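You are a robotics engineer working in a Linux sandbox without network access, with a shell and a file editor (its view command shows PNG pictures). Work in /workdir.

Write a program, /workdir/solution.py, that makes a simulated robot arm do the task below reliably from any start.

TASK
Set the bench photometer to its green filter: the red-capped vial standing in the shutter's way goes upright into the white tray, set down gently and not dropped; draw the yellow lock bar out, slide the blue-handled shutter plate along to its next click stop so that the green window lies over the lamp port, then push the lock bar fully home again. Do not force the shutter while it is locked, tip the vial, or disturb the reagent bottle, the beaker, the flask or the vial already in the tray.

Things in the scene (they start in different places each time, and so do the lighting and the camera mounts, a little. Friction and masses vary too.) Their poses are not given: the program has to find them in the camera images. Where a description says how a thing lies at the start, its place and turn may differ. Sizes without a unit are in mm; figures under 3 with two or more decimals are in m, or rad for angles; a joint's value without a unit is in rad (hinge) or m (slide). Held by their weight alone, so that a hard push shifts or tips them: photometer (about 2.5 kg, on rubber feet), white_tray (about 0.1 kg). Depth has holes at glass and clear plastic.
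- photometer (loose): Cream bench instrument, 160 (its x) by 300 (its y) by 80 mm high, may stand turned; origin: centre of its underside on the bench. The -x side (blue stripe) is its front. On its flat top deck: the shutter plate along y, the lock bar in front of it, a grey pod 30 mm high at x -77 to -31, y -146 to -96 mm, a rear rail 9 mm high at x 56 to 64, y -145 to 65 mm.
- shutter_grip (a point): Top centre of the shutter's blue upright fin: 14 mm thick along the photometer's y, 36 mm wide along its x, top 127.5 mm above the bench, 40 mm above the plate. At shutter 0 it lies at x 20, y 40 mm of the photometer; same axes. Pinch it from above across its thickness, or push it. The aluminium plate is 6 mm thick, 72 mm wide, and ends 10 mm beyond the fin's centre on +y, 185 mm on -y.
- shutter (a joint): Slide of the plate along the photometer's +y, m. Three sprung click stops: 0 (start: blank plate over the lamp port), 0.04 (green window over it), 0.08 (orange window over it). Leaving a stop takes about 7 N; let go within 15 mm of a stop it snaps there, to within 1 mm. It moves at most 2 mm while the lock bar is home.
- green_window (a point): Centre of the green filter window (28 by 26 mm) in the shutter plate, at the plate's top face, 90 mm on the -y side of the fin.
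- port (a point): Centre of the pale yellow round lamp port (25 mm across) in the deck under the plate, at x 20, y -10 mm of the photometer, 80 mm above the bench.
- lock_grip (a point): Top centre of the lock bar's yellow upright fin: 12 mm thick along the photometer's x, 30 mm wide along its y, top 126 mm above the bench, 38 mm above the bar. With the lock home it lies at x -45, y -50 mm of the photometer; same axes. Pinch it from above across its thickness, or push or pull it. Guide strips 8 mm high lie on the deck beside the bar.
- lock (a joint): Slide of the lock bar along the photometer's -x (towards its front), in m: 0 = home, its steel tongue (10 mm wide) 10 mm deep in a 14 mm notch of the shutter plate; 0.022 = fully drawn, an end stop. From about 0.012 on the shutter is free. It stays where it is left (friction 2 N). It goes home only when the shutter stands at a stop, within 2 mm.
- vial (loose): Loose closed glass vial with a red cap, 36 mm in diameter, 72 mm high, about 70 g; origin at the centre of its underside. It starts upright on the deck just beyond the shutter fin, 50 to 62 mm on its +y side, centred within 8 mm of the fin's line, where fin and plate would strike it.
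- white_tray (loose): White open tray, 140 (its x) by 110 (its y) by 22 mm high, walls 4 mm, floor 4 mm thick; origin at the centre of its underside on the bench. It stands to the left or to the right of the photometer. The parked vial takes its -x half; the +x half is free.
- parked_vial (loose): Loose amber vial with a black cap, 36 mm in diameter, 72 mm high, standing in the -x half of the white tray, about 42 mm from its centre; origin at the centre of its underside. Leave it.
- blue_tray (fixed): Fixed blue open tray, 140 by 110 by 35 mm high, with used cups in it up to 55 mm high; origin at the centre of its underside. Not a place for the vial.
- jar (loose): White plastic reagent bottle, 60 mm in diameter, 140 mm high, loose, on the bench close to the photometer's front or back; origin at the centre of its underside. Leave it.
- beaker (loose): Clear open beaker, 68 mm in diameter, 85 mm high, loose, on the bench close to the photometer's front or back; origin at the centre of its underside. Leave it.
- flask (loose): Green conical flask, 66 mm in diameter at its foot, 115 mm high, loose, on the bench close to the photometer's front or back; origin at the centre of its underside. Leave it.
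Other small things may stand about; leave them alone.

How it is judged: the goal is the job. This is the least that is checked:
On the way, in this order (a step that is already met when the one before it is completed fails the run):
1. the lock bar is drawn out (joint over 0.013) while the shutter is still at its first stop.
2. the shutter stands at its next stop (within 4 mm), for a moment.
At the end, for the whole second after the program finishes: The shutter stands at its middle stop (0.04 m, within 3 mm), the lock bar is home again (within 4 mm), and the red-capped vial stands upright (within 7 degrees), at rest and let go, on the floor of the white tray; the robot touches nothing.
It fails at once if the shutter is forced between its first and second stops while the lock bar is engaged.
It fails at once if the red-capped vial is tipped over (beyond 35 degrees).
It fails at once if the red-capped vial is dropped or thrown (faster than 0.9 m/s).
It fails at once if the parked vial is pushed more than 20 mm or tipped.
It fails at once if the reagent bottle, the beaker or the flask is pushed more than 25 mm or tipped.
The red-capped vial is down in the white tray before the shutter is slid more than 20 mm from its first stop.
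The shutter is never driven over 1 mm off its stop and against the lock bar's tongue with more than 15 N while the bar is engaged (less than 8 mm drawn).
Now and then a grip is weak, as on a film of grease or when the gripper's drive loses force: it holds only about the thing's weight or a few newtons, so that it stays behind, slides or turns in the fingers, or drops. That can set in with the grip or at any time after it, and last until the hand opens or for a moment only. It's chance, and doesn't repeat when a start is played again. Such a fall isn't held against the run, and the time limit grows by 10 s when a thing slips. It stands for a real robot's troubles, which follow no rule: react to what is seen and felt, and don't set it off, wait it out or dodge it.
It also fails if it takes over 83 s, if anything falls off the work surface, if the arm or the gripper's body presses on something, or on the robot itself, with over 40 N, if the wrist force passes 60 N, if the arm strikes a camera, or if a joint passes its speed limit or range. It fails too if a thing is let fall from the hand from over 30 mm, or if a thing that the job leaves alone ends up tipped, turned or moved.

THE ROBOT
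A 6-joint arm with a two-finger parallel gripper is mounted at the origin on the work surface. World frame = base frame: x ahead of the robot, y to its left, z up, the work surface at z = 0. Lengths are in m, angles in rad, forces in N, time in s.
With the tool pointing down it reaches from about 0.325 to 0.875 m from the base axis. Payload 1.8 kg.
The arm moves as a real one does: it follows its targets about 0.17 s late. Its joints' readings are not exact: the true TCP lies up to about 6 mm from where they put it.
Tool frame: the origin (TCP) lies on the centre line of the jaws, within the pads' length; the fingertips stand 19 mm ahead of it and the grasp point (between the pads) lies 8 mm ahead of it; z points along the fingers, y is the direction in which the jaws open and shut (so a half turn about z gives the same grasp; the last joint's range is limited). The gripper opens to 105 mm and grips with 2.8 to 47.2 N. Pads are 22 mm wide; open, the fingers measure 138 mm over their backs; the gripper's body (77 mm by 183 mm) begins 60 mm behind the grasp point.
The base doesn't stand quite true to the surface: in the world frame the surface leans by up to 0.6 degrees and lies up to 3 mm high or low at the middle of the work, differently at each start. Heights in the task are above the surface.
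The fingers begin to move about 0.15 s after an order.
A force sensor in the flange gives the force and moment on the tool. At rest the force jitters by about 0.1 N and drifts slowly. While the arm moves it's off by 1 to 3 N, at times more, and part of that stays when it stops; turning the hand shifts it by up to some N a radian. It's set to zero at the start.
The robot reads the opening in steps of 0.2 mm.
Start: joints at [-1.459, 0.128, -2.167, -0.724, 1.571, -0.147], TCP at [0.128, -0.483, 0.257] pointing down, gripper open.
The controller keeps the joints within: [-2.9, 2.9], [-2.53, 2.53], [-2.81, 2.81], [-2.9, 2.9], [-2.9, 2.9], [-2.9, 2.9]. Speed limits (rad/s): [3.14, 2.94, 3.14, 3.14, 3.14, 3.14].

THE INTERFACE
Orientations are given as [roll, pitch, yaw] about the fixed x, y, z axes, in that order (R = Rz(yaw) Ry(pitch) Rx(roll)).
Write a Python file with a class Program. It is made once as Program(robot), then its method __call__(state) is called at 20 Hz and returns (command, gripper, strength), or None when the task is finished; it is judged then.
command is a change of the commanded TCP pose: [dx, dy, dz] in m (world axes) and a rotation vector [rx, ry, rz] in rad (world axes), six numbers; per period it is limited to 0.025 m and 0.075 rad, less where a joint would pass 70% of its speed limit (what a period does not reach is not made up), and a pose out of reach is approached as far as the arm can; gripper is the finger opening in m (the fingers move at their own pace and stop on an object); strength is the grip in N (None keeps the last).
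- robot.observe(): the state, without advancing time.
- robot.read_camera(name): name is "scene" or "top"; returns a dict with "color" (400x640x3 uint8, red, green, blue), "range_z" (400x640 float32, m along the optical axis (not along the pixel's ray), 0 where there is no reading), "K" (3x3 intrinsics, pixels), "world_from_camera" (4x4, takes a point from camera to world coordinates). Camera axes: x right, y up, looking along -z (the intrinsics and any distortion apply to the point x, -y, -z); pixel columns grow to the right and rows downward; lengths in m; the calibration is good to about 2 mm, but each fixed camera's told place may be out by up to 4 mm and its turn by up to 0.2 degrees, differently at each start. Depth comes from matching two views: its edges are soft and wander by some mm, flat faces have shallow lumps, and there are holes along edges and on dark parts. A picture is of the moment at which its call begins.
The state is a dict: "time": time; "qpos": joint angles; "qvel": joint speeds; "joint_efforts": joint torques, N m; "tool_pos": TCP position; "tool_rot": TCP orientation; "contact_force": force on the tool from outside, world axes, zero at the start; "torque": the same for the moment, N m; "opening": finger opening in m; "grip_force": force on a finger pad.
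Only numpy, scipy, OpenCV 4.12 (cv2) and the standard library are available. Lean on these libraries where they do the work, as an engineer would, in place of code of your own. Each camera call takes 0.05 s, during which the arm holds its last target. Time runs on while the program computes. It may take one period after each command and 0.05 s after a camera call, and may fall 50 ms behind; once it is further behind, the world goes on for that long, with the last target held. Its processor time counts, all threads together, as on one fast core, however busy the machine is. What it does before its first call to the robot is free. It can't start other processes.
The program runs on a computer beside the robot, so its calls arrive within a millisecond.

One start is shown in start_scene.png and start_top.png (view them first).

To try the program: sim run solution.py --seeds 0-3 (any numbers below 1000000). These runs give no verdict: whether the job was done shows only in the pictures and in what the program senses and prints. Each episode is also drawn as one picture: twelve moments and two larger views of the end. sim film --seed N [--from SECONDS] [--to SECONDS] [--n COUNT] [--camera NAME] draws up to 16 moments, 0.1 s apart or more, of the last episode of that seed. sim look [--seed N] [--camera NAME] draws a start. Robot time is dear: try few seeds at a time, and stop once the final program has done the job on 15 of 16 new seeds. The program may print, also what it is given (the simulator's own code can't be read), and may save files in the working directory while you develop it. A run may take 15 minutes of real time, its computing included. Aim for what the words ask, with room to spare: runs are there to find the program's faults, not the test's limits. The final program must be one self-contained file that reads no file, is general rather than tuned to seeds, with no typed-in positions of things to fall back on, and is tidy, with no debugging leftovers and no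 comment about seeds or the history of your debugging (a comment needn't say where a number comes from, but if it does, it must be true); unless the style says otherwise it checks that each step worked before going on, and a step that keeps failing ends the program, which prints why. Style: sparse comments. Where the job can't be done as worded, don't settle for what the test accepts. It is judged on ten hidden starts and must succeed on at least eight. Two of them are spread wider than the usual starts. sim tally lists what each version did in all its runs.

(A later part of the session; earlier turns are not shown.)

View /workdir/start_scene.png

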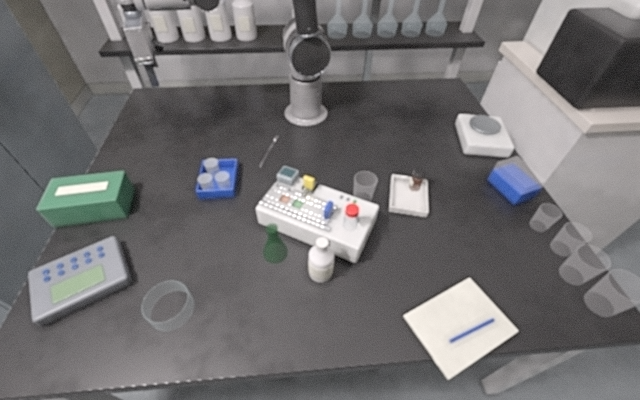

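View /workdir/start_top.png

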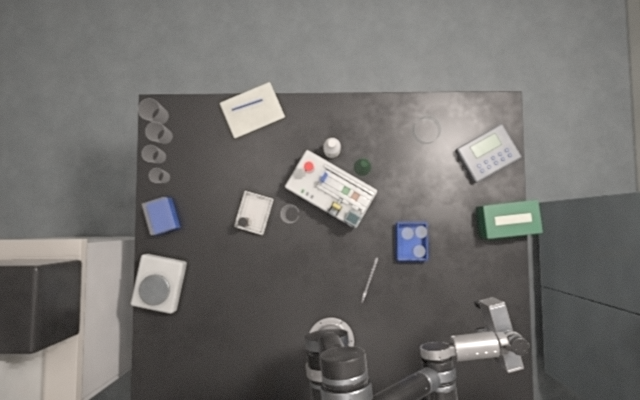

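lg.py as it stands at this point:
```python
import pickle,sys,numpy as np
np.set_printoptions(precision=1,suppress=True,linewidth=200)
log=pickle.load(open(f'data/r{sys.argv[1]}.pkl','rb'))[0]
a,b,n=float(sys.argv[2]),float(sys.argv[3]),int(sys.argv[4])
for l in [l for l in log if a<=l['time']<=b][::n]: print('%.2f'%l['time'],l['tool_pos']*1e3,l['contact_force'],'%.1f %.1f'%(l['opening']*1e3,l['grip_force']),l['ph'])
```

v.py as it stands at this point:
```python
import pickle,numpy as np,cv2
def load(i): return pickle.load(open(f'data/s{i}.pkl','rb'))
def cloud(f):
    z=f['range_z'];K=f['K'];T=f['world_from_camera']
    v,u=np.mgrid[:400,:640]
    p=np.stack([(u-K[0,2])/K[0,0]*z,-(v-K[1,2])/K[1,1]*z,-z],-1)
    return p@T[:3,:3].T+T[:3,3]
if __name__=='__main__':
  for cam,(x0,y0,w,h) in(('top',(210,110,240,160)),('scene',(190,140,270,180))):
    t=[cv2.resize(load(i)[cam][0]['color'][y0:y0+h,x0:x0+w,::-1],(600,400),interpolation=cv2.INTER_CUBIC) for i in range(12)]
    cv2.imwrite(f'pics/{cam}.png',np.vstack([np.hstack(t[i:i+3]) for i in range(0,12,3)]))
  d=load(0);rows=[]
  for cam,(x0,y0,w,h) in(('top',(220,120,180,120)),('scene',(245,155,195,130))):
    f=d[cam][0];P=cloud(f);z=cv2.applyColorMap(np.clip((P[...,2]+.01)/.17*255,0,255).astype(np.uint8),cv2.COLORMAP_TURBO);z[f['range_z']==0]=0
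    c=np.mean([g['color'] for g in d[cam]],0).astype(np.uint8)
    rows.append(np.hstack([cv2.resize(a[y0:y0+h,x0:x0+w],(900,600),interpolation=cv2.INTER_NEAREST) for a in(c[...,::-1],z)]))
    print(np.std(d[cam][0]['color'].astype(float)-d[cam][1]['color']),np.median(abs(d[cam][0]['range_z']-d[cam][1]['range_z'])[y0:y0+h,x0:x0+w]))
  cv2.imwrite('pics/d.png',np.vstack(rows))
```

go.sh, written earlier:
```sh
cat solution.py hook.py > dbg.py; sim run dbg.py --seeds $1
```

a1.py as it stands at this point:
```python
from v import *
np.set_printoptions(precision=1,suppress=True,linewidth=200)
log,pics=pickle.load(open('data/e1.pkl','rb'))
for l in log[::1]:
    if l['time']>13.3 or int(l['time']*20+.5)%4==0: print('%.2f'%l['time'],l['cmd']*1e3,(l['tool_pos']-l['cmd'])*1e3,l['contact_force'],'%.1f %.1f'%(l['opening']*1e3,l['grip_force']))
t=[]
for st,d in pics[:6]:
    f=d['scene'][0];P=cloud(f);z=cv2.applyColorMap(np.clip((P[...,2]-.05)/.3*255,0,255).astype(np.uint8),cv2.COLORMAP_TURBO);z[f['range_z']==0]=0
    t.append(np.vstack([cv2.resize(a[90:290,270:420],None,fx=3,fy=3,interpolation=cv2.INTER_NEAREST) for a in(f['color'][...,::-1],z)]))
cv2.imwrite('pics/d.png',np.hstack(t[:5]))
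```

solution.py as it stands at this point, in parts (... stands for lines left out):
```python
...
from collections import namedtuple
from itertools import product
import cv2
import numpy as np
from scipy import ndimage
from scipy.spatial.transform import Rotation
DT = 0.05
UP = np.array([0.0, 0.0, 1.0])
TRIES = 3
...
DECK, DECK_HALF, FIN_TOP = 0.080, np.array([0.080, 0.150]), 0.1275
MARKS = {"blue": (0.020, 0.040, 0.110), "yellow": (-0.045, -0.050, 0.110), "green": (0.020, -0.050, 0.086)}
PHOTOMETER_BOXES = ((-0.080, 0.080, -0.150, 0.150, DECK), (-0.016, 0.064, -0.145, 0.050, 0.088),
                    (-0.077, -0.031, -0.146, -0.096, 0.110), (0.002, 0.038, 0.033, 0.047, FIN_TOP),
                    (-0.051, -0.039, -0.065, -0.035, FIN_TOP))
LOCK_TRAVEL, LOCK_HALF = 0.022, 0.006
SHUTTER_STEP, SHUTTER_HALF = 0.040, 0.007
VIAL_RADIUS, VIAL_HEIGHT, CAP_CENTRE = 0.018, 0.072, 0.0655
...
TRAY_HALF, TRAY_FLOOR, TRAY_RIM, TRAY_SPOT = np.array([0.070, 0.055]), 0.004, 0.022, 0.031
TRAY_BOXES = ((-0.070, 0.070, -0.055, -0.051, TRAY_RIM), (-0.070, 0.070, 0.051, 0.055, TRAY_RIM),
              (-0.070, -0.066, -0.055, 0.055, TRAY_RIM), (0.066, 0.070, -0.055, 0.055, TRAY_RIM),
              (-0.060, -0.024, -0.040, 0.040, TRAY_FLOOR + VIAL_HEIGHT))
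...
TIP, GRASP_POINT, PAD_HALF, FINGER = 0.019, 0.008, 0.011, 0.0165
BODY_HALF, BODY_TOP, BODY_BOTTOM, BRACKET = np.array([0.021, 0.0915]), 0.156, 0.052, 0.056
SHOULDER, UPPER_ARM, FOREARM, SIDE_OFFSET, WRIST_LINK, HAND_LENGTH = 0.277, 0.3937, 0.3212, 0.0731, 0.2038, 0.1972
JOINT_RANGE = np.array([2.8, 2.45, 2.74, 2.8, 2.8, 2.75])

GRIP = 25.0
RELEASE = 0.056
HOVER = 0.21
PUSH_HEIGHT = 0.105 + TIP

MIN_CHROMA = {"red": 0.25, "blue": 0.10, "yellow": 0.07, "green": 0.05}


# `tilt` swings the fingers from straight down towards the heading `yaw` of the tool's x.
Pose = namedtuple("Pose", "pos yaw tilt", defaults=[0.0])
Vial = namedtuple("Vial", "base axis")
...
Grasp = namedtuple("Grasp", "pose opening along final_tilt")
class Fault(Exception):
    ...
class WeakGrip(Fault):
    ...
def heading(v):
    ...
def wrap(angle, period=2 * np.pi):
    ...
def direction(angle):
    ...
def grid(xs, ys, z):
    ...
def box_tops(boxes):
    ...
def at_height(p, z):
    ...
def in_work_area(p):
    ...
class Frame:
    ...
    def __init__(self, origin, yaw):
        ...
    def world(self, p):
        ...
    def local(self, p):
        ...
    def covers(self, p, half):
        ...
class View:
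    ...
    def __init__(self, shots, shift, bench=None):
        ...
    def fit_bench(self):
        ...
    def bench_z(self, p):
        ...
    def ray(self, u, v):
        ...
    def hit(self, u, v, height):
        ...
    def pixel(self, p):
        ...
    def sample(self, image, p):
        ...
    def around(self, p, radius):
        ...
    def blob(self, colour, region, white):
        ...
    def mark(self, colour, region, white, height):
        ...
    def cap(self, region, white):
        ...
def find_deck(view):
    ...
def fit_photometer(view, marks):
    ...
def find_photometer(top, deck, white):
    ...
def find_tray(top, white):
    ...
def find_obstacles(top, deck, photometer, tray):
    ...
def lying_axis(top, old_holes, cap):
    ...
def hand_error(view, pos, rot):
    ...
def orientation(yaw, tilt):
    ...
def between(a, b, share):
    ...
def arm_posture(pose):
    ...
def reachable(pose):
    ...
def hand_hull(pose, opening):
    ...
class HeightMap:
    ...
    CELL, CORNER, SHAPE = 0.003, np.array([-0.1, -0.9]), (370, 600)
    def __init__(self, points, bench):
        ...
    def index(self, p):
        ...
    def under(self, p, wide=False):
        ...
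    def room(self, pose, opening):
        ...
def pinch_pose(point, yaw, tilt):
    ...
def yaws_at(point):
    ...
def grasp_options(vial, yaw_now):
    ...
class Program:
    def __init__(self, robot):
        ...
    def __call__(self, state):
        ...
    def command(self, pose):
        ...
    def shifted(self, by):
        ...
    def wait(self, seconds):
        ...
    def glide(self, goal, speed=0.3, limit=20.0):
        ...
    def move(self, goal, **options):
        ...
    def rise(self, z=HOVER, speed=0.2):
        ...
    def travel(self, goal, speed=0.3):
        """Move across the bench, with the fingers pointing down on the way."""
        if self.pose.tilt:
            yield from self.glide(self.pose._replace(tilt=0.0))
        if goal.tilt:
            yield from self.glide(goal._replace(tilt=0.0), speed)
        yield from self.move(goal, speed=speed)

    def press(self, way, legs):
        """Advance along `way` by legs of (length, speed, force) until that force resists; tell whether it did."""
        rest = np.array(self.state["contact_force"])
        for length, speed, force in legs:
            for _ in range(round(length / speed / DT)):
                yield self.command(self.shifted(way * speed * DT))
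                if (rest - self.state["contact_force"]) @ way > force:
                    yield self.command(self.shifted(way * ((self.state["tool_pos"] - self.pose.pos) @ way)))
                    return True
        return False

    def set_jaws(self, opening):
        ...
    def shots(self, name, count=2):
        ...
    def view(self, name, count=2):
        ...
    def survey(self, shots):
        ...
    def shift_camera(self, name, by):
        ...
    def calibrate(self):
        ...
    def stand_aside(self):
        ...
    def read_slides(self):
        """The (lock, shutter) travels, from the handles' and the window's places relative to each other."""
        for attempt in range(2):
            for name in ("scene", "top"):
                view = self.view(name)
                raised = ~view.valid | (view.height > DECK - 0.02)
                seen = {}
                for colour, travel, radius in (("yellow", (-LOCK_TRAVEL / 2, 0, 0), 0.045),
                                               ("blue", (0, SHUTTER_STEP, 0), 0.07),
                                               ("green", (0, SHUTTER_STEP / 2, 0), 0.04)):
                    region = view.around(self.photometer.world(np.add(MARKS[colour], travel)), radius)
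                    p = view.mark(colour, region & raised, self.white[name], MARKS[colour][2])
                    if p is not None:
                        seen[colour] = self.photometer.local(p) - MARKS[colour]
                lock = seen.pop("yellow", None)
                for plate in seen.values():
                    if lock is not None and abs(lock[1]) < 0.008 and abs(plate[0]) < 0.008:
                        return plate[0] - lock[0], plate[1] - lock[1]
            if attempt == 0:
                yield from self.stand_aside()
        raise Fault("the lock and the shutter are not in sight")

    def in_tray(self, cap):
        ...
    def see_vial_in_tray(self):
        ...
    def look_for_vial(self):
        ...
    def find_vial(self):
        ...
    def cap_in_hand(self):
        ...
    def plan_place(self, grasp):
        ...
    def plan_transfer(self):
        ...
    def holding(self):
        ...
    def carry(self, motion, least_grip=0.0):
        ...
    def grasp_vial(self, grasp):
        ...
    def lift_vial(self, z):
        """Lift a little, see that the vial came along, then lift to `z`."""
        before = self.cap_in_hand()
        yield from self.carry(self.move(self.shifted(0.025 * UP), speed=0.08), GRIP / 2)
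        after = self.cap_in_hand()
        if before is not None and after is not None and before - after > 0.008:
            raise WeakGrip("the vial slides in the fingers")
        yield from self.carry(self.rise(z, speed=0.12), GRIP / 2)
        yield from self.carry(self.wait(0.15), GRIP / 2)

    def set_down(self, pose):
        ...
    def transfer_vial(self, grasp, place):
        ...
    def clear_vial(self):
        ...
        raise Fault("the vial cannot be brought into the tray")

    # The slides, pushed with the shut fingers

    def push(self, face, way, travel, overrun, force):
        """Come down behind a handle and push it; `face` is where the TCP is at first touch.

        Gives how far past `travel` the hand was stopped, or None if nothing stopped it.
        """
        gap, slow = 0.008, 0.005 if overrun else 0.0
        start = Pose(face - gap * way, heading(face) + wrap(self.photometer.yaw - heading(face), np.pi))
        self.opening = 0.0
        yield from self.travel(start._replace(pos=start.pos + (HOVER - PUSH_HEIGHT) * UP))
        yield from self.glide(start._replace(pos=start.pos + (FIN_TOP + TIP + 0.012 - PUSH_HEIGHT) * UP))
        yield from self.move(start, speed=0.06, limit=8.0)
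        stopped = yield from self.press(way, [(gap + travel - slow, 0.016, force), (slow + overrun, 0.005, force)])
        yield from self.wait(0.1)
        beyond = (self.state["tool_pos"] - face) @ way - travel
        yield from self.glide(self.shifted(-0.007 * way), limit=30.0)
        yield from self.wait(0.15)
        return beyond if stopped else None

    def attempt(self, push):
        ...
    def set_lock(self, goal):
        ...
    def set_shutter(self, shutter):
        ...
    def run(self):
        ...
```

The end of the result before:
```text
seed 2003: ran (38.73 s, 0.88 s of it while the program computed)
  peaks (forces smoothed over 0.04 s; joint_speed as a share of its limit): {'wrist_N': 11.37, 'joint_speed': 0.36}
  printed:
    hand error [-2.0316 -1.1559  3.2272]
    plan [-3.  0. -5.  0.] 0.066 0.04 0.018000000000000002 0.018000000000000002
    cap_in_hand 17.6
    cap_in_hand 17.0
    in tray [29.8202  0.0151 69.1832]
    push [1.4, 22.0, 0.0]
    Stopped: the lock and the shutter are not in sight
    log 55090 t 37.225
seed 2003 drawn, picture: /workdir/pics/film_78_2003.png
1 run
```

```bash
cd /workdir; python3 lg.py 55090 22 33.5 2; cat > a4.py <<'E'
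from v import *
import solution as S
log,pics,a,fr=pickle.load(open('data/r55090.pkl','rb'))
t=[]
for sh in([f for t,m,f in pics[:6] if m=='top'],[f for t,m,f in pics[-2:]]):
    v=S.View(sh,a['shift']['top'],a['bench']['top']);F=S.Frame(*fr[0])
    t.append(v.sample(v.color,F.world(S.grid(np.arange(.15,-.15,-.0005),np.arange(.2,-.2,-.0005),.085)))[...,::-1])
    cv2.rectangle(t[-1]:=None) if 0 else None
E
sed -i '$d' a4.py; cat >> a4.py <<'E'
t=[cv2.rectangle(np.ascontiguousarray(x).astype(np.uint8),(100,140),(700,460),(0,0,255)) for x in t]
cv2.imwrite('pics/d.png',np.hstack(t))
E
python3 a4.py
```

View /workdir/pics/d.png

```text
22.02 [511.4 -66.3 163.9] [ 4.  -4.3 -1.1] 0.4 0.0 set_lock/attempt/attempt/push/move/glide
22.12 [510.8 -66.2 156.1] [ 3.5 -4.2 -0.5] 0.4 0.0 set_lock/attempt/attempt/push/move/glide
22.23 [511.2 -66.2 153.9] [ 3.1 -4.7  0. ] 0.4 0.0 set_lock/attempt/attempt/push/move/glide
22.32 [512.  -66.4 153.1] [ 3.4 -4.5  0.4] 0.4 0.0 set_lock/attempt/attempt/push/move/glide
22.43 [512.2 -66.5 149.8] [ 3.5 -4.5  0. ] 0.4 0.0 set_lock/attempt/attempt/push/move/glide
22.52 [511.9 -66.5 144.3] [ 3.4 -4.2  0.1] 0.4 0.0 set_lock/attempt/attempt/push/move/glide
22.62 [511.7 -66.4 138.1] [ 3.1 -4.3 -0.4] 0.4 0.0 set_lock/attempt/attempt/push/move/glide
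22.73 [511.5 -66.3 132.1] [ 3.4 -4.2 -0.5] 0.4 0.0 set_lock/attempt/attempt/push/move/glide
22.82 [511.4 -66.3 127. ] [ 3.7 -4.1  0.2] 0.4 0.0 set_lock/attempt/attempt/push/move/glide
22.93 [511.4 -66.3 123. ] [ 3.  -4.5 -0.4] 0.4 0.0 set_lock/attempt/attempt/push/move/wait
23.02 [511.3 -66.3 120.8] [ 3.2 -4.9 -0.2] 0.4 0.0 set_lock/attempt/attempt/push/move/wait
23.12 [511.5 -66.3 120.4] [ 2.9 -4.5  0.3] 0.4 0.0 set_lock/attempt/attempt/push/move/wait
23.23 [511.7 -66.4 120.6] [ 3.2 -4.5  0.3] 0.4 0.0 set_lock/attempt/attempt/push/press
23.32 [511.7 -66.4 120.7] [ 3.1 -4.6 -0.4] 0.4 0.0 set_lock/attempt/attempt/push/press
23.43 [511.  -66.2 120.3] [ 3.  -5.1  0.1] 0.4 0.0 set_lock/attempt/attempt/push/press
23.52 [509.7 -65.8 119.6] [ 3.2 -4.4 -0.3] 0.4 0.0 set_lock/attempt/attempt/push/press
23.62 [508.6 -65.5 119. ] [ 3.3 -4.5  0.1] 0.4 0.0 set_lock/attempt/attempt/push/press
23.73 [507.3 -65.6 118.4] [ 3.6 -4.1 -0.1] 0.4 0.0 set_lock/attempt/attempt/push/press
23.82 [505.8 -67.5 117.8] [ 3.2 -4.2  0.5] 0.4 0.0 set_lock/attempt/attempt/push/press
23.93 [504.4 -69.8 117.8] [ 2.8 -4.2 -0.4] 0.4 0.0 set_lock/attempt/attempt/push/press
24.02 [503.4 -71.8 119. ] [ 3.1 -4.7  0.3] 0.4 0.0 set_lock/attempt/attempt/push/press
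24.12 [502.3 -73.2 119.6] [ 4.9 -2.3 -2.5] 0.4 1.1 set_lock/attempt/attempt/push/press
24.23 [501.  -74.4 119.9] [ 4.1 -2.7 -1.7] 0.4 1.0 set_lock/attempt/attempt/push/press
24.32 [499.8 -75.5 120. ] [ 4.7 -2.1 -1.7] 0.4 1.0 set_lock/attempt/attempt/push/press
24.43 [498.7 -76.7 120.1] [ 4.7 -1.8 -1.7] 0.4 1.0 set_lock/attempt/attempt/push/press
24.52 [497.5 -77.8 120.2] [ 4.4 -2.2 -2. ] 0.4 1.0 set_lock/attempt/attempt/push/press
24.62 [496.3 -78.8 120.3] [ 4.1 -1.8 -2.2] 0.4 1.0 set_lock/attempt/attempt/push/press
24.73 [495.1 -79.9 120.3] [ 4.  -1.8 -1.7] 0.4 1.0 set_lock/attempt/attempt/push/press
24.82 [493.9 -80.9 120.4] [ 3.9 -1.5 -1.8] 0.4 1.0 set_lock/attempt/attempt/push/press
24.93 [492.9 -81.8 120.4] [ 4.3 -2.  -2. ] 0.4 1.0 set_lock/attempt/attempt/push/press
25.02 [492.3 -82.4 120.5] [ 4.5 -2.2 -2. ] 0.4 1.0 set_lock/attempt/attempt/push/press
25.12 [491.9 -82.7 120.5] [ 4.3 -1.7 -1.5] 0.4 1.0 set_lock/attempt/attempt/push/press
25.23 [491.5 -83.  120.5] [ 4.6 -1.7 -1.3] 0.4 1.0 set_lock/attempt/attempt/push/press
25.32 [491.2 -83.4 120.5] [ 4.4 -2.1 -1.2] 0.4 1.0 set_lock/attempt/attempt/push/press
25.43 [490.8 -83.7 120.5] [ 4.5 -2.  -1.2] 0.4 1.0 set_lock/attempt/attempt/push/press
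25.52 [490.4 -84.  120.4] [ 4.5 -2.5 -1.1] 0.4 1.0 set_lock/attempt/attempt/push/press
25.62 [490.  -84.3 120.5] [ 4.6 -2.2 -1.2] 0.4 1.0 set_lock/attempt/attempt/push/press
25.73 [489.6 -84.7 120.5] [ 4.6 -2.2 -1.2] 0.4 1.0 set_lock/attempt/attempt/push/press
25.82 [489.2 -85.  120.5] [ 4.5 -2.5 -1. ] 0.4 1.0 set_lock/attempt/attempt/push/press
25.93 [488.9 -85.3 120.5] [ 4.3 -2.  -1. ] 0.4 1.0 set_lock/attempt/attempt/push/press
26.02 [488.5 -85.6 120.5] [ 5.1 -2.5 -0.9] 0.4 1.0 set_lock/attempt/attempt/push/press
26.12 [488.1 -85.9 120.5] [ 4.5 -2.1 -0.7] 0.4 1.0 set_lock/attempt/attempt/push/press
26.23 [487.8 -86.1 120.5] [ 7.8 -0.7 -2.4] 0.4 2.8 set_lock/attempt/attempt/push/press
26.32 [487.7 -86.2 120.6] [10.4  0.8 -4. ] 0.4 4.2 set_lock/attempt/attempt/push/wait
26.43 [487.7 -86.2 120.6] [10.6  1.4 -4.7] 0.4 4.4 set_lock/attempt/attempt/push/glide
26.52 [487.7 -86.2 120.6] [10.8  1.3 -4.4] 0.4 4.4 set_lock/attempt/attempt/push/glide
26.62 [487.7 -86.2 120.6] [10.8  1.  -4.6] 0.4 4.4 set_lock/attempt/attempt/push/glide
26.73 [487.7 -86.2 120.6] [ 9.8  0.2 -4.3] 0.4 3.8 set_lock/attempt/attempt/push/wait
26.82 [488.2 -86.4 120.9] [ 4.8  0.2 -3.1] 0.4 1.8 set_lock/attempt/attempt/rise/glide
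26.93 [489.6 -86.7 121.7] [ 3.5 -4.4  0.1] 0.4 0.0 set_lock/attempt/attempt/rise/glide
27.02 [490.  -85.1 121.3] [ 3.2 -4.1 -0.2] 0.4 0.0 set_lock/attempt/attempt/rise/glide
27.12 [490.1 -83.5 126.4] [ 2.9 -4.5 -1.2] 0.4 0.0 set_lock/attempt/attempt/rise/glide
27.23 [490.7 -83.1 139.1] [ 2.8 -4.7 -1.1] 0.4 0.0 set_lock/attempt/attempt/rise/glide
27.32 [491.4 -83.1 155.6] [ 3.2 -3.9 -1. ] 0.4 0.0 set_lock/attempt/attempt/rise/glide
27.43 [491.9 -83.3 172.8] [ 2.5 -3.4 -0.4] 0.4 0.0 set_lock/attempt/attempt/rise/glide
27.52 [492.2 -83.4 188.4] [ 3.6 -4.7 -0.4] 0.4 0.0 set_lock/attempt/attempt/rise/glide
27.62 [492.4 -83.4 200. ] [ 3.6 -4.1  1.1] 0.4 0.0 set_lock/attempt/attempt/wait
27.73 [492.5 -83.2 205.3] [ 3.6 -4.4  0.2] 0.4 0.0 set_lock/attempt/attempt/wait
27.82 [492.3 -82.7 205.5] [ 3.4 -4.3 -0.5] 0.4 0.0 set_shutter/attempt/attempt/push/travel/move/glide
28.02 [492.5 -82.  205.5] [ 3.2 -4.8 -0.1] 0.4 0.0 set_shutter/attempt/attempt/push/travel/move/glide
28.12 [493.1 -79.7 205.7] [ 3.5 -5.1 -0.2] 0.4 0.0 set_shutter/attempt/attempt/push/travel/move/glide
28.23 [494.7 -72.5 206.1] [ 3.2 -4.8 -0.2] 0.4 0.0 set_shutter/attempt/attempt/push/travel/move/glide
28.32 [497.1 -60.2 206.7] [ 3.4 -4.   0.1] 0.4 0.0 set_shutter/attempt/attempt/push/travel/move/glide
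28.43 [499.6 -44.6 207.4] [ 2.6 -4.7  0.2] 0.4 0.0 set_shutter/attempt/attempt/push/travel/move/glide
28.52 [501.6 -28.3 208.2] [ 3.8 -4.4  0.5] 0.4 0.0 set_shutter/attempt/attempt/push/travel/move/glide
28.62 [503.  -13.6 208.8] [ 2.8 -4.9  0.1] 0.4 0.0 set_shutter/attempt/attempt/push/travel/move/glide
28.73 [503.8  -2.9 209.3] [ 2.6 -3.4  0. ] 0.4 0.0 set_shutter/attempt/attempt/push/travel/move/wait
28.82 [504.    1.9 208.7] [ 3.5 -4.2  0. ] 0.4 0.0 set_shutter/attempt/attempt/push/travel/move/wait
28.93 [503.8   3.  207.5] [ 3.2 -4.3  0. ] 0.4 0.0 set_shutter/attempt/attempt/push/travel/move/wait
29.02 [503.8   3.1 206.9] [ 3.2 -4.1  0.3] 0.4 0.0 set_shutter/attempt/attempt/push/glide
29.12 [503.7   3.1 206. ] [ 3.2 -5.   0.8] 0.4 0.0 set_shutter/attempt/attempt/push/glide
29.23 [505.2   3.  203.4] [ 2.7 -4.4  1. ] 0.4 0.0 set_shutter/attempt/attempt/push/glide
29.32 [507.5   2.7 196.6] [ 3.3 -4.6  0.4] 0.4 0.0 set_shutter/attempt/attempt/push/glide
29.43 [507.    2.7 184.1] [ 3.4 -4.2 -0.1] 0.4 0.0 set_shutter/attempt/attempt/push/glide
29.52 [506.7   2.8 171.5] [ 3.2 -5.1 -0.6] 0.4 0.0 set_shutter/attempt/attempt/push/glide
29.62 [506.2   2.9 161.2] [ 3.5 -4.6  0.2] 0.4 0.0 set_shutter/attempt/attempt/push/move/glide
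29.73 [505.2   3.  155.8] [ 3.1 -4.6 -0.1] 0.4 0.0 set_shutter/attempt/attempt/push/move/glide
29.82 [505.    3.  154.4] [ 3.2 -4.1  0.3] 0.4 0.0 set_shutter/attempt/attempt/push/move/glide
29.93 [505.    3.  152.2] [ 3.2 -4.5  0.3] 0.4 0.0 set_shutter/attempt/attempt/push/move/glide
30.02 [504.6   3.1 147.5] [ 3.3 -3.9  0.2] 0.4 0.0 set_shutter/attempt/attempt/push/move/glide
30.12 [504.1   3.2 141.3] [ 3.7 -4.  -0. ] 0.4 0.0 set_shutter/attempt/attempt/push/move/glide
30.23 [503.8   3.2 135.1] [ 3.7 -4.4 -0.1] 0.4 0.0 set_shutter/attempt/attempt/push/move/glide
30.32 [503.6   3.2 129.5] [ 3.1 -4.2 -0.2] 0.4 0.0 set_shutter/attempt/attempt/push/move/glide
30.43 [503.5   3.2 124.9] [ 3.5 -3.8 -0.1] 0.4 0.0 set_shutter/attempt/attempt/push/move/glide
30.52 [503.5   3.2 121.7] [ 3.4 -4.3  0. ] 0.4 0.0 set_shutter/attempt/attempt/push/move/wait
30.62 [503.5   3.4 120.4] [ 3.2 -4.2  0.3] 0.4 0.0 set_shutter/attempt/attempt/push/move/wait
30.73 [503.7   3.9 120.5] [ 3.2 -4.5 -0.1] 0.4 0.0 set_shutter/attempt/attempt/push/move/wait
30.82 [503.8   3.9 120.6] [ 3.3 -4.8  0.2] 0.4 0.0 set_shutter/attempt/attempt/push/press
30.93 [503.5   4.  120.5] [ 3.4 -4.5 -0. ] 0.4 0.0 set_shutter/attempt/attempt/push/press
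31.02 [502.6   4.7 120.1] [ 3.2 -4.7  0.1] 0.4 0.0 set_shutter/attempt/attempt/push/press
31.12 [501.4   6.  119.5] [ 3.4 -4.5  0.1] 0.4 0.0 set_shutter/attempt/attempt/push/press
31.23 [500.2   7.2 119. ] [ 3.6 -4.3  0.2] 0.4 0.0 set_shutter/attempt/attempt/push/press
31.32 [499.    8.4 118.4] [ 3.6 -4.6 -0.4] 0.4 0.0 set_shutter/attempt/attempt/push/press
31.43 [497.8   9.7 117.9] [ 3.5 -4.3  0.1] 0.4 0.0 set_shutter/attempt/attempt/push/press
31.52 [496.9  10.8 118.1] [ 3.7 -4.6  0.3] 0.4 0.0 set_shutter/attempt/attempt/push/press
31.62 [496.2  11.8 119.2] [ 6.2 -8.4 -3.9] 0.4 2.2 set_shutter/attempt/attempt/push/press
31.73 [495.5  12.6 119.7] [  8.8 -10.5  -7.5] 0.4 3.8 set_shutter/attempt/attempt/push/press
31.82 [494.6  13.6 119.8] [  9.2 -10.1  -8.1] 0.4 3.9 set_shutter/attempt/attempt/push/press
31.93 [493.6  14.8 119.8] [  9.5 -10.5  -7.2] 0.4 4.0 set_shutter/attempt/attempt/push/press
32.02 [492.6  16.  119.8] [  9.5 -10.6  -7.5] 0.4 4.0 set_shutter/attempt/attempt/push/press
32.12 [491.6  17.2 119.8] [  9.  -10.6  -7.4] 0.4 4.1 set_shutter/attempt/attempt/push/press
32.23 [490.6  18.4 119.8] [  9.6 -10.7  -7.8] 0.4 4.1 set_shutter/attempt/attempt/push/press
32.33 [489.5  19.6 119.8] [  8.4 -10.7  -6.9] 0.4 3.9 set_shutter/attempt/attempt/push/press
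32.42 [488.4  20.9 119.8] [  8.4 -10.7  -7. ] 0.4 3.9 set_shutter/attempt/attempt/push/press
32.52 [487.4  22.1 119.8] [  8.6 -11.1  -7.1] 0.4 3.9 set_shutter/attempt/attempt/push/press
32.62 [486.4  23.3 119.8] [  8.3 -11.2  -7.1] 0.4 3.9 set_shutter/attempt/attempt/push/press
32.73 [485.3  24.5 119.7] [  8.5 -10.9  -6.5] 0.4 3.9 set_shutter/attempt/attempt/push/press
32.83 [484.3  25.7 119.7] [  9.  -11.   -6.9] 0.4 3.9 set_shutter/attempt/attempt/push/press
32.92 [483.3  27.  119.7] [  8.8 -10.6  -6.7] 0.4 3.9 set_shutter/attempt/attempt/push/press
33.02 [482.2  28.2 119.7] [  8.  -10.8  -7.2] 0.4 3.9 set_shutter/attempt/attempt/push/press
33.12 [481.2  29.4 119.7] [  8.6 -10.6  -7.1] 0.4 3.9 set_shutter/attempt/attempt/push/press
33.23 [480.2  30.7 119.7] [  8.1 -10.8  -7.1] 0.4 3.9 set_shutter/attempt/attempt/push/press
33.33 [479.2  31.9 119.7] [  8.2 -11.1  -6.6] 0.4 3.9 set_shutter/attempt/attempt/push/press
33.42 [478.1  33.1 119.7] [  8.8 -11.2  -6.5] 0.4 3.9 set_shutter/attempt/attempt/push/press
```

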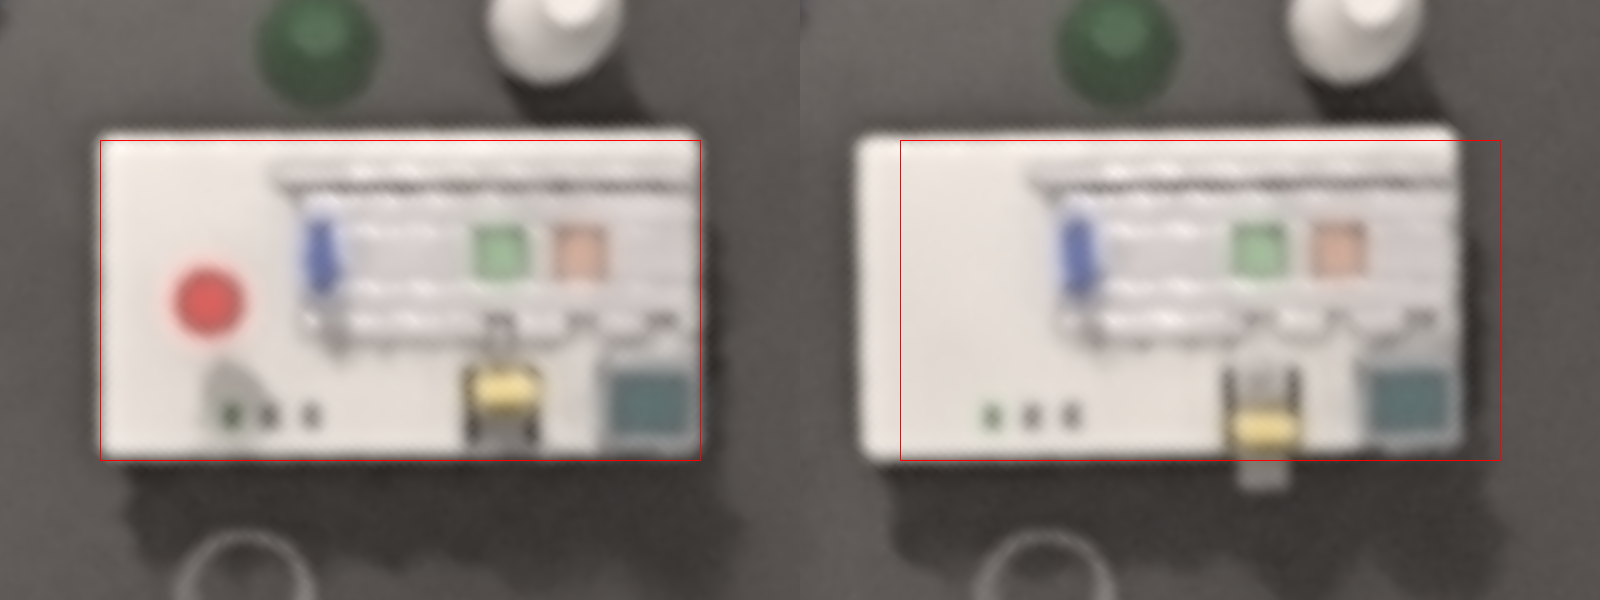

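```bash
cd /workdir; python3 - <<'E'
s=open('solution.py').read()
def rep(a,b):
    global s
    assert a in s,a
    s=s.replace(a,b)
rep("PUSH_HEIGHT = 0.105 + TIP\n","PUSH_HEIGHT, PUSH_SLOPE = 0.110 + TIP, 0.36\n")
rep("def press(self, way, legs):","def press(self, way, legs, slope=0.0):")
rep("yield self.command(self.shifted(way * speed * DT))","yield self.command(self.shifted((way - slope * UP) * speed * DT))")
rep('''        Gives how far past `travel`''','''        The push slants downwards, so that the fingers' friction presses the photometer onto its feet.
        Gives how far past `travel`''')
rep("gap, slow = 0.008, 0.005 if overrun else 0.0","gap, slow = 0.014, 0.005 if overrun else 0.0")
rep('''        start = Pose(face - gap * way, heading(face) + wrap(self.photometer.yaw - heading(face), np.pi))
''','''        start = Pose(face - gap * (way - PUSH_SLOPE * UP), heading(face) + wrap(self.photometer.yaw - heading(face), np.pi))
''')
rep("(HOVER - PUSH_HEIGHT) * UP","0.075 * UP")
rep("(FIN_TOP + TIP + 0.012 - PUSH_HEIGHT) * UP","0.025 * UP")
rep('''        stopped = yield from self.press(way, [(gap + travel - slow, 0.016, force), (slow + overrun, 0.005, force)])
''','''        legs = [(gap + travel - slow, 0.016, force), (slow + overrun, 0.005, force)]
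        stopped = yield from self.press(way, legs, PUSH_SLOPE)
''')
rep('''        yield from self.glide(self.shifted(-0.007 * way), limit=30.0)
        yield from self.wait(0.15)
''','''        yield from self.glide(self.shifted(-0.008 * way), limit=30.0)
        yield from self.wait(0.25)
''')
rep('''from the handles' and the window's places relative to each other."""''','''from the marks' places relative to each other; follows a shifted photometer."""''')
rep('(-LOCK_TRAVEL / 2, 0, 0), 0.045)','(-LOCK_TRAVEL / 2, 0, 0), 0.06)')
rep('''abs(lock[1]) < 0.008 and abs(plate[0]) < 0.008:
''','''abs(lock[1]) < 0.04 and abs(plate[0]) < 0.012:
                        if np.hypot(plate[0], lock[1]) > 0.005:
                            self.photometer.origin = self.photometer.world([plate[0], lock[1], 0])
''')
open('solution.py','w').write(s)
h=open('hook.py').read()
h+='''    def read_slides(s):
        v=s.view('scene',1); p=v.mark('yellow',v.around(s.photometer.world(MARKS['yellow']),.07),s.white['scene'],.11)
        if p is not None: print('   yellow',(s.photometer.local(p)-MARKS['yellow'])[:2]*1e3)
        return (yield from super().read_slides())
'''
open('hook.py','w').write(h)
E
sh go.sh 2003-2004;  python3 lg.py 55090 22 46 2 | grep -E "press|push/wait|push/glide" | cut -c1-70
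```

```text
seed 2003: ran (44.77 s, 1.07 s of it while the program computed)
  peaks (forces smoothed over 0.04 s; joint_speed as a share of its limit): {'wrist_N': 12.97, 'joint_speed': 0.34}
  printed:
    hand error [-1.7698 -1.1628  2.8924]
    plan [7. 0. 5. 0.] 0.066 0.04 0.018000000000000002 0.018000000000000002
    cap_in_hand 18.6
    cap_in_hand 17.9
    in tray [29.9398 -0.3285 69.301 ]
       yellow [-21.5045  -0.667 ]
    push [1.2, 22.0, -0.1]
       yellow [-21.9611   0.5466]
    push [None, 22.0, 39.0]
       yellow [ 1.7785 -2.3822]
    push [0.3, 0.6, 40.3]
    Done: vial in the tray, green filter set, lock home.
    log 55090 t 43.3167
seed 2004: ran (55.55 s, 0.55 s of it while the program computed)
  peaks (forces smoothed over 0.04 s; joint_speed as a share of its limit): {'wrist_N': 12.49, 'joint_speed': 0.49}
  printed:
    hand error [ 2.7153 -2.3219  0.8577]
    plan [93.  0. 23.  0.] 0.066 0.04 0.018000000000000002 0.018000000000000002
    cap_in_hand None
    Looking for the vial again: the grip on the vial went weak
    vial Vial(base=array([0.4585, 0.0252, 0.0809]), axis=array([0., 0., 1.])) 13.7917
    vial Vial(base=array([0.4585, 0.0252, 0.0809]), axis=array([0., 0., 1.])) 14.2917
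    in tray [ 24.6653 475.7984 145.8579]
    plan [93.  0. 23.  0.] 0.066 0.04 0.018000000000000002 0.018000000000000002
    cap_in_hand None
    cap_in_hand None
    in tray [33.2384 -0.1956 68.88  ]
       yellow [-18.0976  -2.2298]
    push [0.9, 19.0, 1.1]
       yellow [-17.9582  -2.0208]
    push [None, 19.7, 40.5]
       yellow [ 1.2168 -1.131 ]
    push [0.2, 0.3, 39.6]
    Done: vial in the tray, green filter set, lock home.
    log 24902 t 54.1
seed 2003 drawn, picture: /workdir/pics/film_80_2003.png
seed 2004 drawn, picture: /workdir/pics/film_80_2004.png
2 run
22.02 [516.3 -62.6 172.4] [ 3.5 -3.9 -1.2] 0.4 0.0 set_lock/attempt/at
23.02 [516.  -62.5 130.8] [ 3.1 -4.5 -0.1] 0.4 0.0 set_lock/attempt/at
23.12 [516.1 -62.5 131. ] [ 3.3 -4.3 -0.3] 0.4 0.0 set_lock/attempt/at
23.22 [515.4 -62.3 130.7] [ 3.1 -4.3 -0.2] 0.4 0.0 set_lock/attempt/at
23.32 [514.4 -62.  130.2] [ 3.4 -4.5 -0.2] 0.4 0.0 set_lock/attempt/at
23.42 [513.4 -61.8 129.8] [ 2.7 -5.3  0.3] 0.4 0.0 set_lock/attempt/at
23.52 [512.4 -62.  129.4] [ 3.4 -4.4  0.4] 0.4 0.0 set_lock/attempt/at
23.62 [510.9 -63.9 128.3] [ 3.  -4.3 -0.2] 0.4 0.0 set_lock/attempt/at
23.72 [509.4 -66.1 127.5] [ 3.4 -4.2 -0.7] 0.4 0.0 set_lock/attempt/at
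23.82 [508.1 -68.1 126.9] [ 3.8 -4.4  0.2] 0.4 0.0 set_lock/attempt/at
23.92 [506.9 -69.6 126.4] [ 3.1 -4.1  0.2] 0.4 0.0 set_lock/attempt/at
24.02 [505.6 -70.9 125.9] [ 3.  -4.2  0.2] 0.4 0.0 set_lock/attempt/at
24.12 [504.4 -72.  125.3] [ 3.5 -4.3 -0.4] 0.4 0.0 set_lock/attempt/at
24.22 [503.2 -73.  124.8] [ 4.8 -2.9  0.9] 0.4 1.0 set_lock/attempt/at
24.32 [502.4 -74.  124.6] [ 4.4 -2.1  1.8] 0.4 1.0 set_lock/attempt/at
24.42 [501.2 -75.  124.1] [ 4.9 -2.9  2.1] 0.4 1.1 set_lock/attempt/at
24.52 [499.9 -76.1 123.5] [ 5.2 -3.2  2.3] 0.4 1.1 set_lock/attempt/at
24.62 [498.5 -77.2 122.7] [ 5.2 -2.9  1.7] 0.4 1.1 set_lock/attempt/at
24.72 [497.2 -78.2 122. ] [ 5.2 -3.2  2. ] 0.4 1.1 set_lock/attempt/at
24.82 [495.9 -79.2 121.4] [ 5.2 -2.8  2.6] 0.4 1.1 set_lock/attempt/at
24.92 [494.6 -80.2 120.8] [ 5.5 -3.1  2.2] 0.4 1.1 set_lock/attempt/at
25.02 [493.3 -81.2 120.2] [ 5.3 -3.1  2.4] 0.4 1.1 set_lock/attempt/at
25.12 [492.3 -82.1 119.6] [ 5.4 -3.2  1.7] 0.4 1.0 set_lock/attempt/at
25.22 [491.7 -82.6 119.3] [ 5.6 -3.   1.7] 0.4 1.0 set_lock/attempt/at
25.32 [491.3 -82.9 119.1] [ 5.3 -2.9  2.2] 0.4 1.0 set_lock/attempt/at
25.42 [490.9 -83.2 119. ] [ 5.3 -2.8  2.4] 0.4 1.0 set_lock/attempt/at
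25.52 [490.5 -83.5 118.8] [ 5.3 -3.2  2.5] 0.4 1.0 set_lock/attempt/at
25.62 [490.1 -83.9 118.7] [ 5.3 -3.1  2.6] 0.4 1.0 set_lock/attempt/at
25.72 [489.7 -84.2 118.5] [ 5.2 -2.8  2.1] 0.4 1.0 set_lock/attempt/at
25.82 [489.4 -84.5 118.3] [ 5.2 -3.   2.1] 0.4 1.0 set_lock/attempt/at
25.92 [489.  -84.9 118.1] [ 4.8 -2.9  2.2] 0.4 1.0 set_lock/attempt/at
26.02 [488.6 -85.2 117.9] [ 5.2 -2.9  1.9] 0.4 1.0 set_lock/attempt/at
26.12 [488.2 -85.5 117.7] [ 5.2 -2.8  2.1] 0.4 1.0 set_lock/attempt/at
26.22 [487.8 -85.8 117.6] [ 5.9 -2.6  2.4] 0.4 1.4 set_lock/attempt/at
26.32 [487.7 -85.9 117.6] [ 7.3 -0.4  2.3] 0.4 2.8 set_lock/attempt/at
26.42 [487.6 -86.  117.6] [8.9 1.5 2.1] 0.4 4.0 set_lock/attempt/attem
26.52 [487.7 -86.  117.6] [8.  2.1 3.6] 0.4 3.9 set_lock/attempt/attem
26.62 [487.7 -86.1 117.5] [7.9 2.1 5.5] 0.4 3.7 set_lock/attempt/attem
26.72 [487.7 -86.1 117.3] [9.2 1.  8.2] 0.4 4.0 set_lock/attempt/attem
26.82 [488.1 -86.2 116.7] [5.8 0.3 4.2] 0.4 2.4 set_lock/attempt/attem
26.92 [488.5 -85.5 115.5] [ 3.5 -4.3 -0.3] 0.4 0.0 set_lock/attempt/at
29.17 [507.5  -1.2 206.2] [ 3.4 -4.8 -0. ] 0.4 0.0 set_shutter/attempt
29.27 [507.5  -1.2 205.9] [ 3.  -4.8  0.2] 0.4 0.0 set_shutter/attempt
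29.37 [507.5  -1.2 203.8] [ 2.4 -4.6 -0.8] 0.4 0.0 set_shutter/attempt
29.47 [511.2  -1.7 200. ] [ 3.5 -4.   0.9] 0.4 0.0 set_shutter/attempt
29.57 [511.2  -1.7 188.1] [ 3.4 -4.4  0.6] 0.4 0.0 set_shutter/attempt
29.67 [510.8  -1.7 174.5] [ 3.1 -4.4 -0. ] 0.4 0.0 set_shutter/attempt
30.67 [507.5  -1.3 130.8] [ 3.4 -4.4  0.2] 0.4 0.0 set_shutter/attempt
30.77 [507.5  -1.1 130.9] [ 3.  -4.7  0.3] 0.4 0.0 set_shutter/attempt
30.87 [507.   -0.  130.7] [ 3.5 -4.8 -0.1] 0.4 0.0 set_shutter/attempt
30.97 [506.1   1.1 130.4] [ 3.3 -4.9  0. ] 0.4 0.0 set_shutter/attempt
31.07 [505.2   2.2 130.1] [ 3.5 -4.5  0.1] 0.4 0.0 set_shutter/attempt
31.17 [504.    3.3 129. ] [ 3.9 -4.8  0.2] 0.4 0.0 set_shutter/attempt
31.27 [502.9   4.4 128.1] [ 3.7 -4.5 -0.2] 0.4 0.0 set_shutter/attempt
31.37 [501.9   5.6 127.5] [ 3.8 -4.5 -0.2] 0.4 0.0 set_shutter/attempt
31.47 [500.9   6.8 127. ] [ 3.5 -4.4  0.2] 0.4 0.0 set_shutter/attempt
31.57 [499.9   8.  126.5] [ 3.3 -4.6  0.3] 0.4 0.0 set_shutter/attempt
31.67 [498.8   9.3 125.9] [ 3.3 -4.7 -0.3] 0.4 0.0 set_shutter/attempt
31.77 [497.8  10.5 125.3] [ 3.1 -4.9 -0.3] 0.4 0.0 set_shutter/attempt
31.87 [496.8  11.7 124.7] [ 4.  -5.  -0.3] 0.4 0.0 set_shutter/attempt
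31.97 [496.3  12.4 124.7] [  4.7 -10.8   2.1] 0.4 2.6 set_shutter/atte
32.07 [495.9  12.9 124.7] [  5.8 -12.9   3.5] 0.4 3.8 set_shutter/atte
32.17 [495.3  13.7 124.7] [  4.1 -14.2   6.9] 0.4 4.0 set_shutter/atte
32.27 [494.7  14.8 124.5] [  4.7 -13.8   7.5] 0.4 4.1 set_shutter/atte
32.37 [493.9  16.  124.2] [  5.3 -13.3   8.2] 0.4 4.2 set_shutter/atte
32.47 [493.2  17.3 123.8] [  5.9 -13.4   8.3] 0.4 4.3 set_shutter/atte
32.57 [492.4  18.5 123.5] [  6.4 -13.    9.2] 0.4 4.3 set_shutter/atte
32.67 [491.5  19.8 123.1] [  7.4 -12.3   8.9] 0.4 4.4 set_shutter/atte
32.77 [490.7  21.  122.6] [  7.9 -12.6   9.5] 0.4 4.4 set_shutter/atte
32.87 [489.8  22.3 122.2] [  8.  -12.1   9.7] 0.4 4.5 set_shutter/atte
32.97 [488.8  23.6 121.7] [  7.9 -11.9  10.1] 0.4 4.5 set_shutter/atte
33.07 [487.7  24.9 121. ] [  8.7 -10.1   7.8] 0.4 3.9 set_shutter/atte
33.17 [486.   26.5 119.7] [ 8.  -8.2  5.3] 0.4 3.0 set_shutter/attempt
33.27 [483.6  28.2 117.8] [ 4.6 -5.1  1.3] 0.4 0.5 set_shutter/attempt
33.37 [480.7  30.2 115.6] [ 3.4 -4.  -0.1] 0.4 0.0 set_shutter/attempt
33.47 [479.9  31.5 115.1] [ 3.9 -4.3 -0. ] 0.4 0.0 set_shutter/attempt
33.57 [479.1  32.7 114.7] [ 3.2 -4.8 -0.1] 0.4 0.0 set_shutter/attempt
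33.67 [478.2  33.9 114.3] [ 3.3 -4.8  0.4] 0.4 0.0 set_shutter/attempt
33.77 [477.2  35.2 113.8] [ 3.8 -4.4 -0.3] 0.4 0.0 set_shutter/attempt
33.87 [476.2  36.3 113.2] [ 3.6 -4.5  0.1] 0.4 0.0 set_shutter/attempt
33.97 [475.3  37.5 112.6] [ 3.5 -4.5  0.3] 0.4 0.0 set_shutter/attempt
34.07 [474.8  38.1 112.3] [ 3.4 -4.3  0.2] 0.4 0.0 set_shutter/attempt
34.17 [474.7  38.1 112. ] [ 3.2 -4.6  0.2] 0.4 0.0 set_shutter/attempt
34.27 [474.5  38.1 111.2] [ 2.5 -4.2 -0.3] 0.4 0.0 set_shutter/attempt
34.37 [477.1  36.7 112. ] [ 3.3 -4.5  0.8] 0.4 0.0 set_shutter/attempt
37.02 [ 451.  -116.8  206. ] [ 3.2 -4.2  0.3] 0.4 0.0 set_lock/attempt
37.12 [ 451.1 -116.8  206.2] [ 3.6 -4.3  0.2] 0.4 0.0 set_lock/attempt
37.22 [ 452.1 -117.2  205.5] [ 3.5 -4.7  0.8] 0.4 0.0 set_lock/attempt
37.32 [ 452.2 -117.3  196.4] [ 2.8 -4.3  0.2] 0.4 0.0 set_lock/attempt
37.42 [ 452.  -117.2  183.1] [ 3.3 -4.5  0.6] 0.4 0.0 set_lock/attempt
38.52 [ 450.6 -117.3  130.9] [ 3.2 -4.4  0.3] 0.4 0.0 set_lock/attempt
38.62 [ 450.6 -117.3  131. ] [ 3.4 -4.3  0.3] 0.4 0.0 set_lock/attempt
38.72 [ 450.5 -117.3  130.2] [ 3.3 -4.6  0.1] 0.4 0.0 set_lock/attempt
38.82 [ 450.  -117.1  128.5] [ 3.  -4.3 -0.1] 0.4 0.0 set_lock/attempt
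38.92 [ 450.  -115.5  126.9] [ 3.3 -3.8  0.1] 0.4 0.0 set_lock/attempt
39.02 [ 452.5 -113.9  126.8] [ 3.2 -4.4 -0.3] 0.4 0.0 set_lock/attempt
39.12 [ 455.1 -112.4  127.1] [ 3.2 -4.6 -0.2] 0.4 0.0 set_lock/attempt
39.22 [ 457.1 -111.1  127. ] [ 3.5 -4.6 -0.3] 0.4 0.0 set_lock/attempt
39.32 [ 458.7 -109.8  126.6] [ 3.1 -4.2 -0.1] 0.4 0.0 set_lock/attempt
39.42 [ 460.1 -108.7  126.1] [ 3.4 -4.3 -0.3] 0.4 0.0 set_lock/attempt
39.52 [ 461.4 -107.7  125.5] [ 3.3 -4.7 -0. ] 0.4 0.0 set_lock/attempt
39.62 [ 462.7 -106.8  125.1] [ 1.1 -5.4  2.2] 0.4 1.0 set_lock/attempt
39.72 [ 463.9 -105.8  124.5] [ 1.1 -5.3  2.3] 0.4 1.0 set_lock/attempt
39.82 [ 465.3 -104.8  124. ] [ 1.6 -5.7  2.1] 0.4 1.0 set_lock/attempt
39.92 [ 466.5 -103.8  123.4] [ 1.3 -5.4  2.3] 0.4 1.0 set_lock/attempt
40.02 [ 467.7 -102.7  122.8] [ 1.1 -5.8  1.6] 0.4 1.0 set_lock/attempt
40.12 [ 469.  -101.7  122.2] [ 1.3 -5.7  2.2] 0.4 1.0 set_lock/attempt
40.22 [ 470.2 -100.6  121.6] [ 1.3 -5.7  2.3] 0.4 1.0 set_lock/attempt
40.32 [471.4 -99.6 121. ] [ 1.3 -6.1  2.3] 0.4 1.0 set_lock/attempt/at
40.42 [472.6 -98.5 120.4] [ 1.2 -6.   2.4] 0.4 1.0 set_lock/attempt/at
40.52 [473.8 -97.5 119.8] [ 1.7 -5.5  1.6] 0.4 1.0 set_lock/attempt/at
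40.62 [474.5 -96.9 119.4] [ 1.8 -5.7  2.9] 0.4 1.0 set_lock/attempt/at
40.72 [475.  -96.5 119.2] [ 1.5 -5.5  1.8] 0.4 1.0 set_lock/attempt/at
40.82 [475.4 -96.1 119.1] [ 1.5 -5.8  2.2] 0.4 1.0 set_lock/attempt/at
40.92 [475.8 -95.8 118.9] [ 1.4 -5.7  1.8] 0.4 1.0 set_lock/attempt/at
41.02 [476.2 -95.5 118.8] [ 1.3 -5.9  2.1] 0.4 1.0 set_lock/attempt/at
41.12 [476.6 -95.2 118.6] [ 1.8 -5.8  2.1] 0.4 1.0 set_lock/attempt/at
41.22 [477.  -94.9 118.4] [ 1.5 -6.   2. ] 0.4 1.0 set_lock/attempt/at
41.32 [477.4 -94.6 118.2] [ 1.5 -6.   2. ] 0.4 1.0 set_lock/attempt/at
41.42 [477.8 -94.2 118. ] [ 1.7 -5.9  2.1] 0.4 1.0 set_lock/attempt/at
41.52 [478.2 -93.9 117.8] [ 1.5 -5.9  2.1] 0.4 1.0 set_lock/attempt/at
41.62 [478.6 -93.6 117.7] [ 1.2 -6.1  2.6] 0.4 1.3 set_lock/attempt/at
41.72 [478.7 -93.5 117.5] [-2.6 -7.6  5.9] 0.4 3.2 set_lock/attempt/at
41.82 [478.7 -93.5 117.4] [-2.6 -8.2  6.8] 0.4 3.2 set_lock/attempt/at
41.92 [478.8 -93.6 117.5] [-3.6 -7.5  4.2] 0.4 3.4 set_lock/attempt/at
42.02 [478.8 -93.6 117.6] [-4.7 -7.2  1.1] 0.4 3.6 set_lock/attempt/at
42.12 [478.7 -93.7 117.8] [ 1.4 -5.4 -2.5] 0.4 1.0 set_lock/attempt/at
42.22 [477.7 -94.9 117.9] [ 3.2 -4.3 -0.1] 0.4 0.0 set_lock/attempt/at
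```

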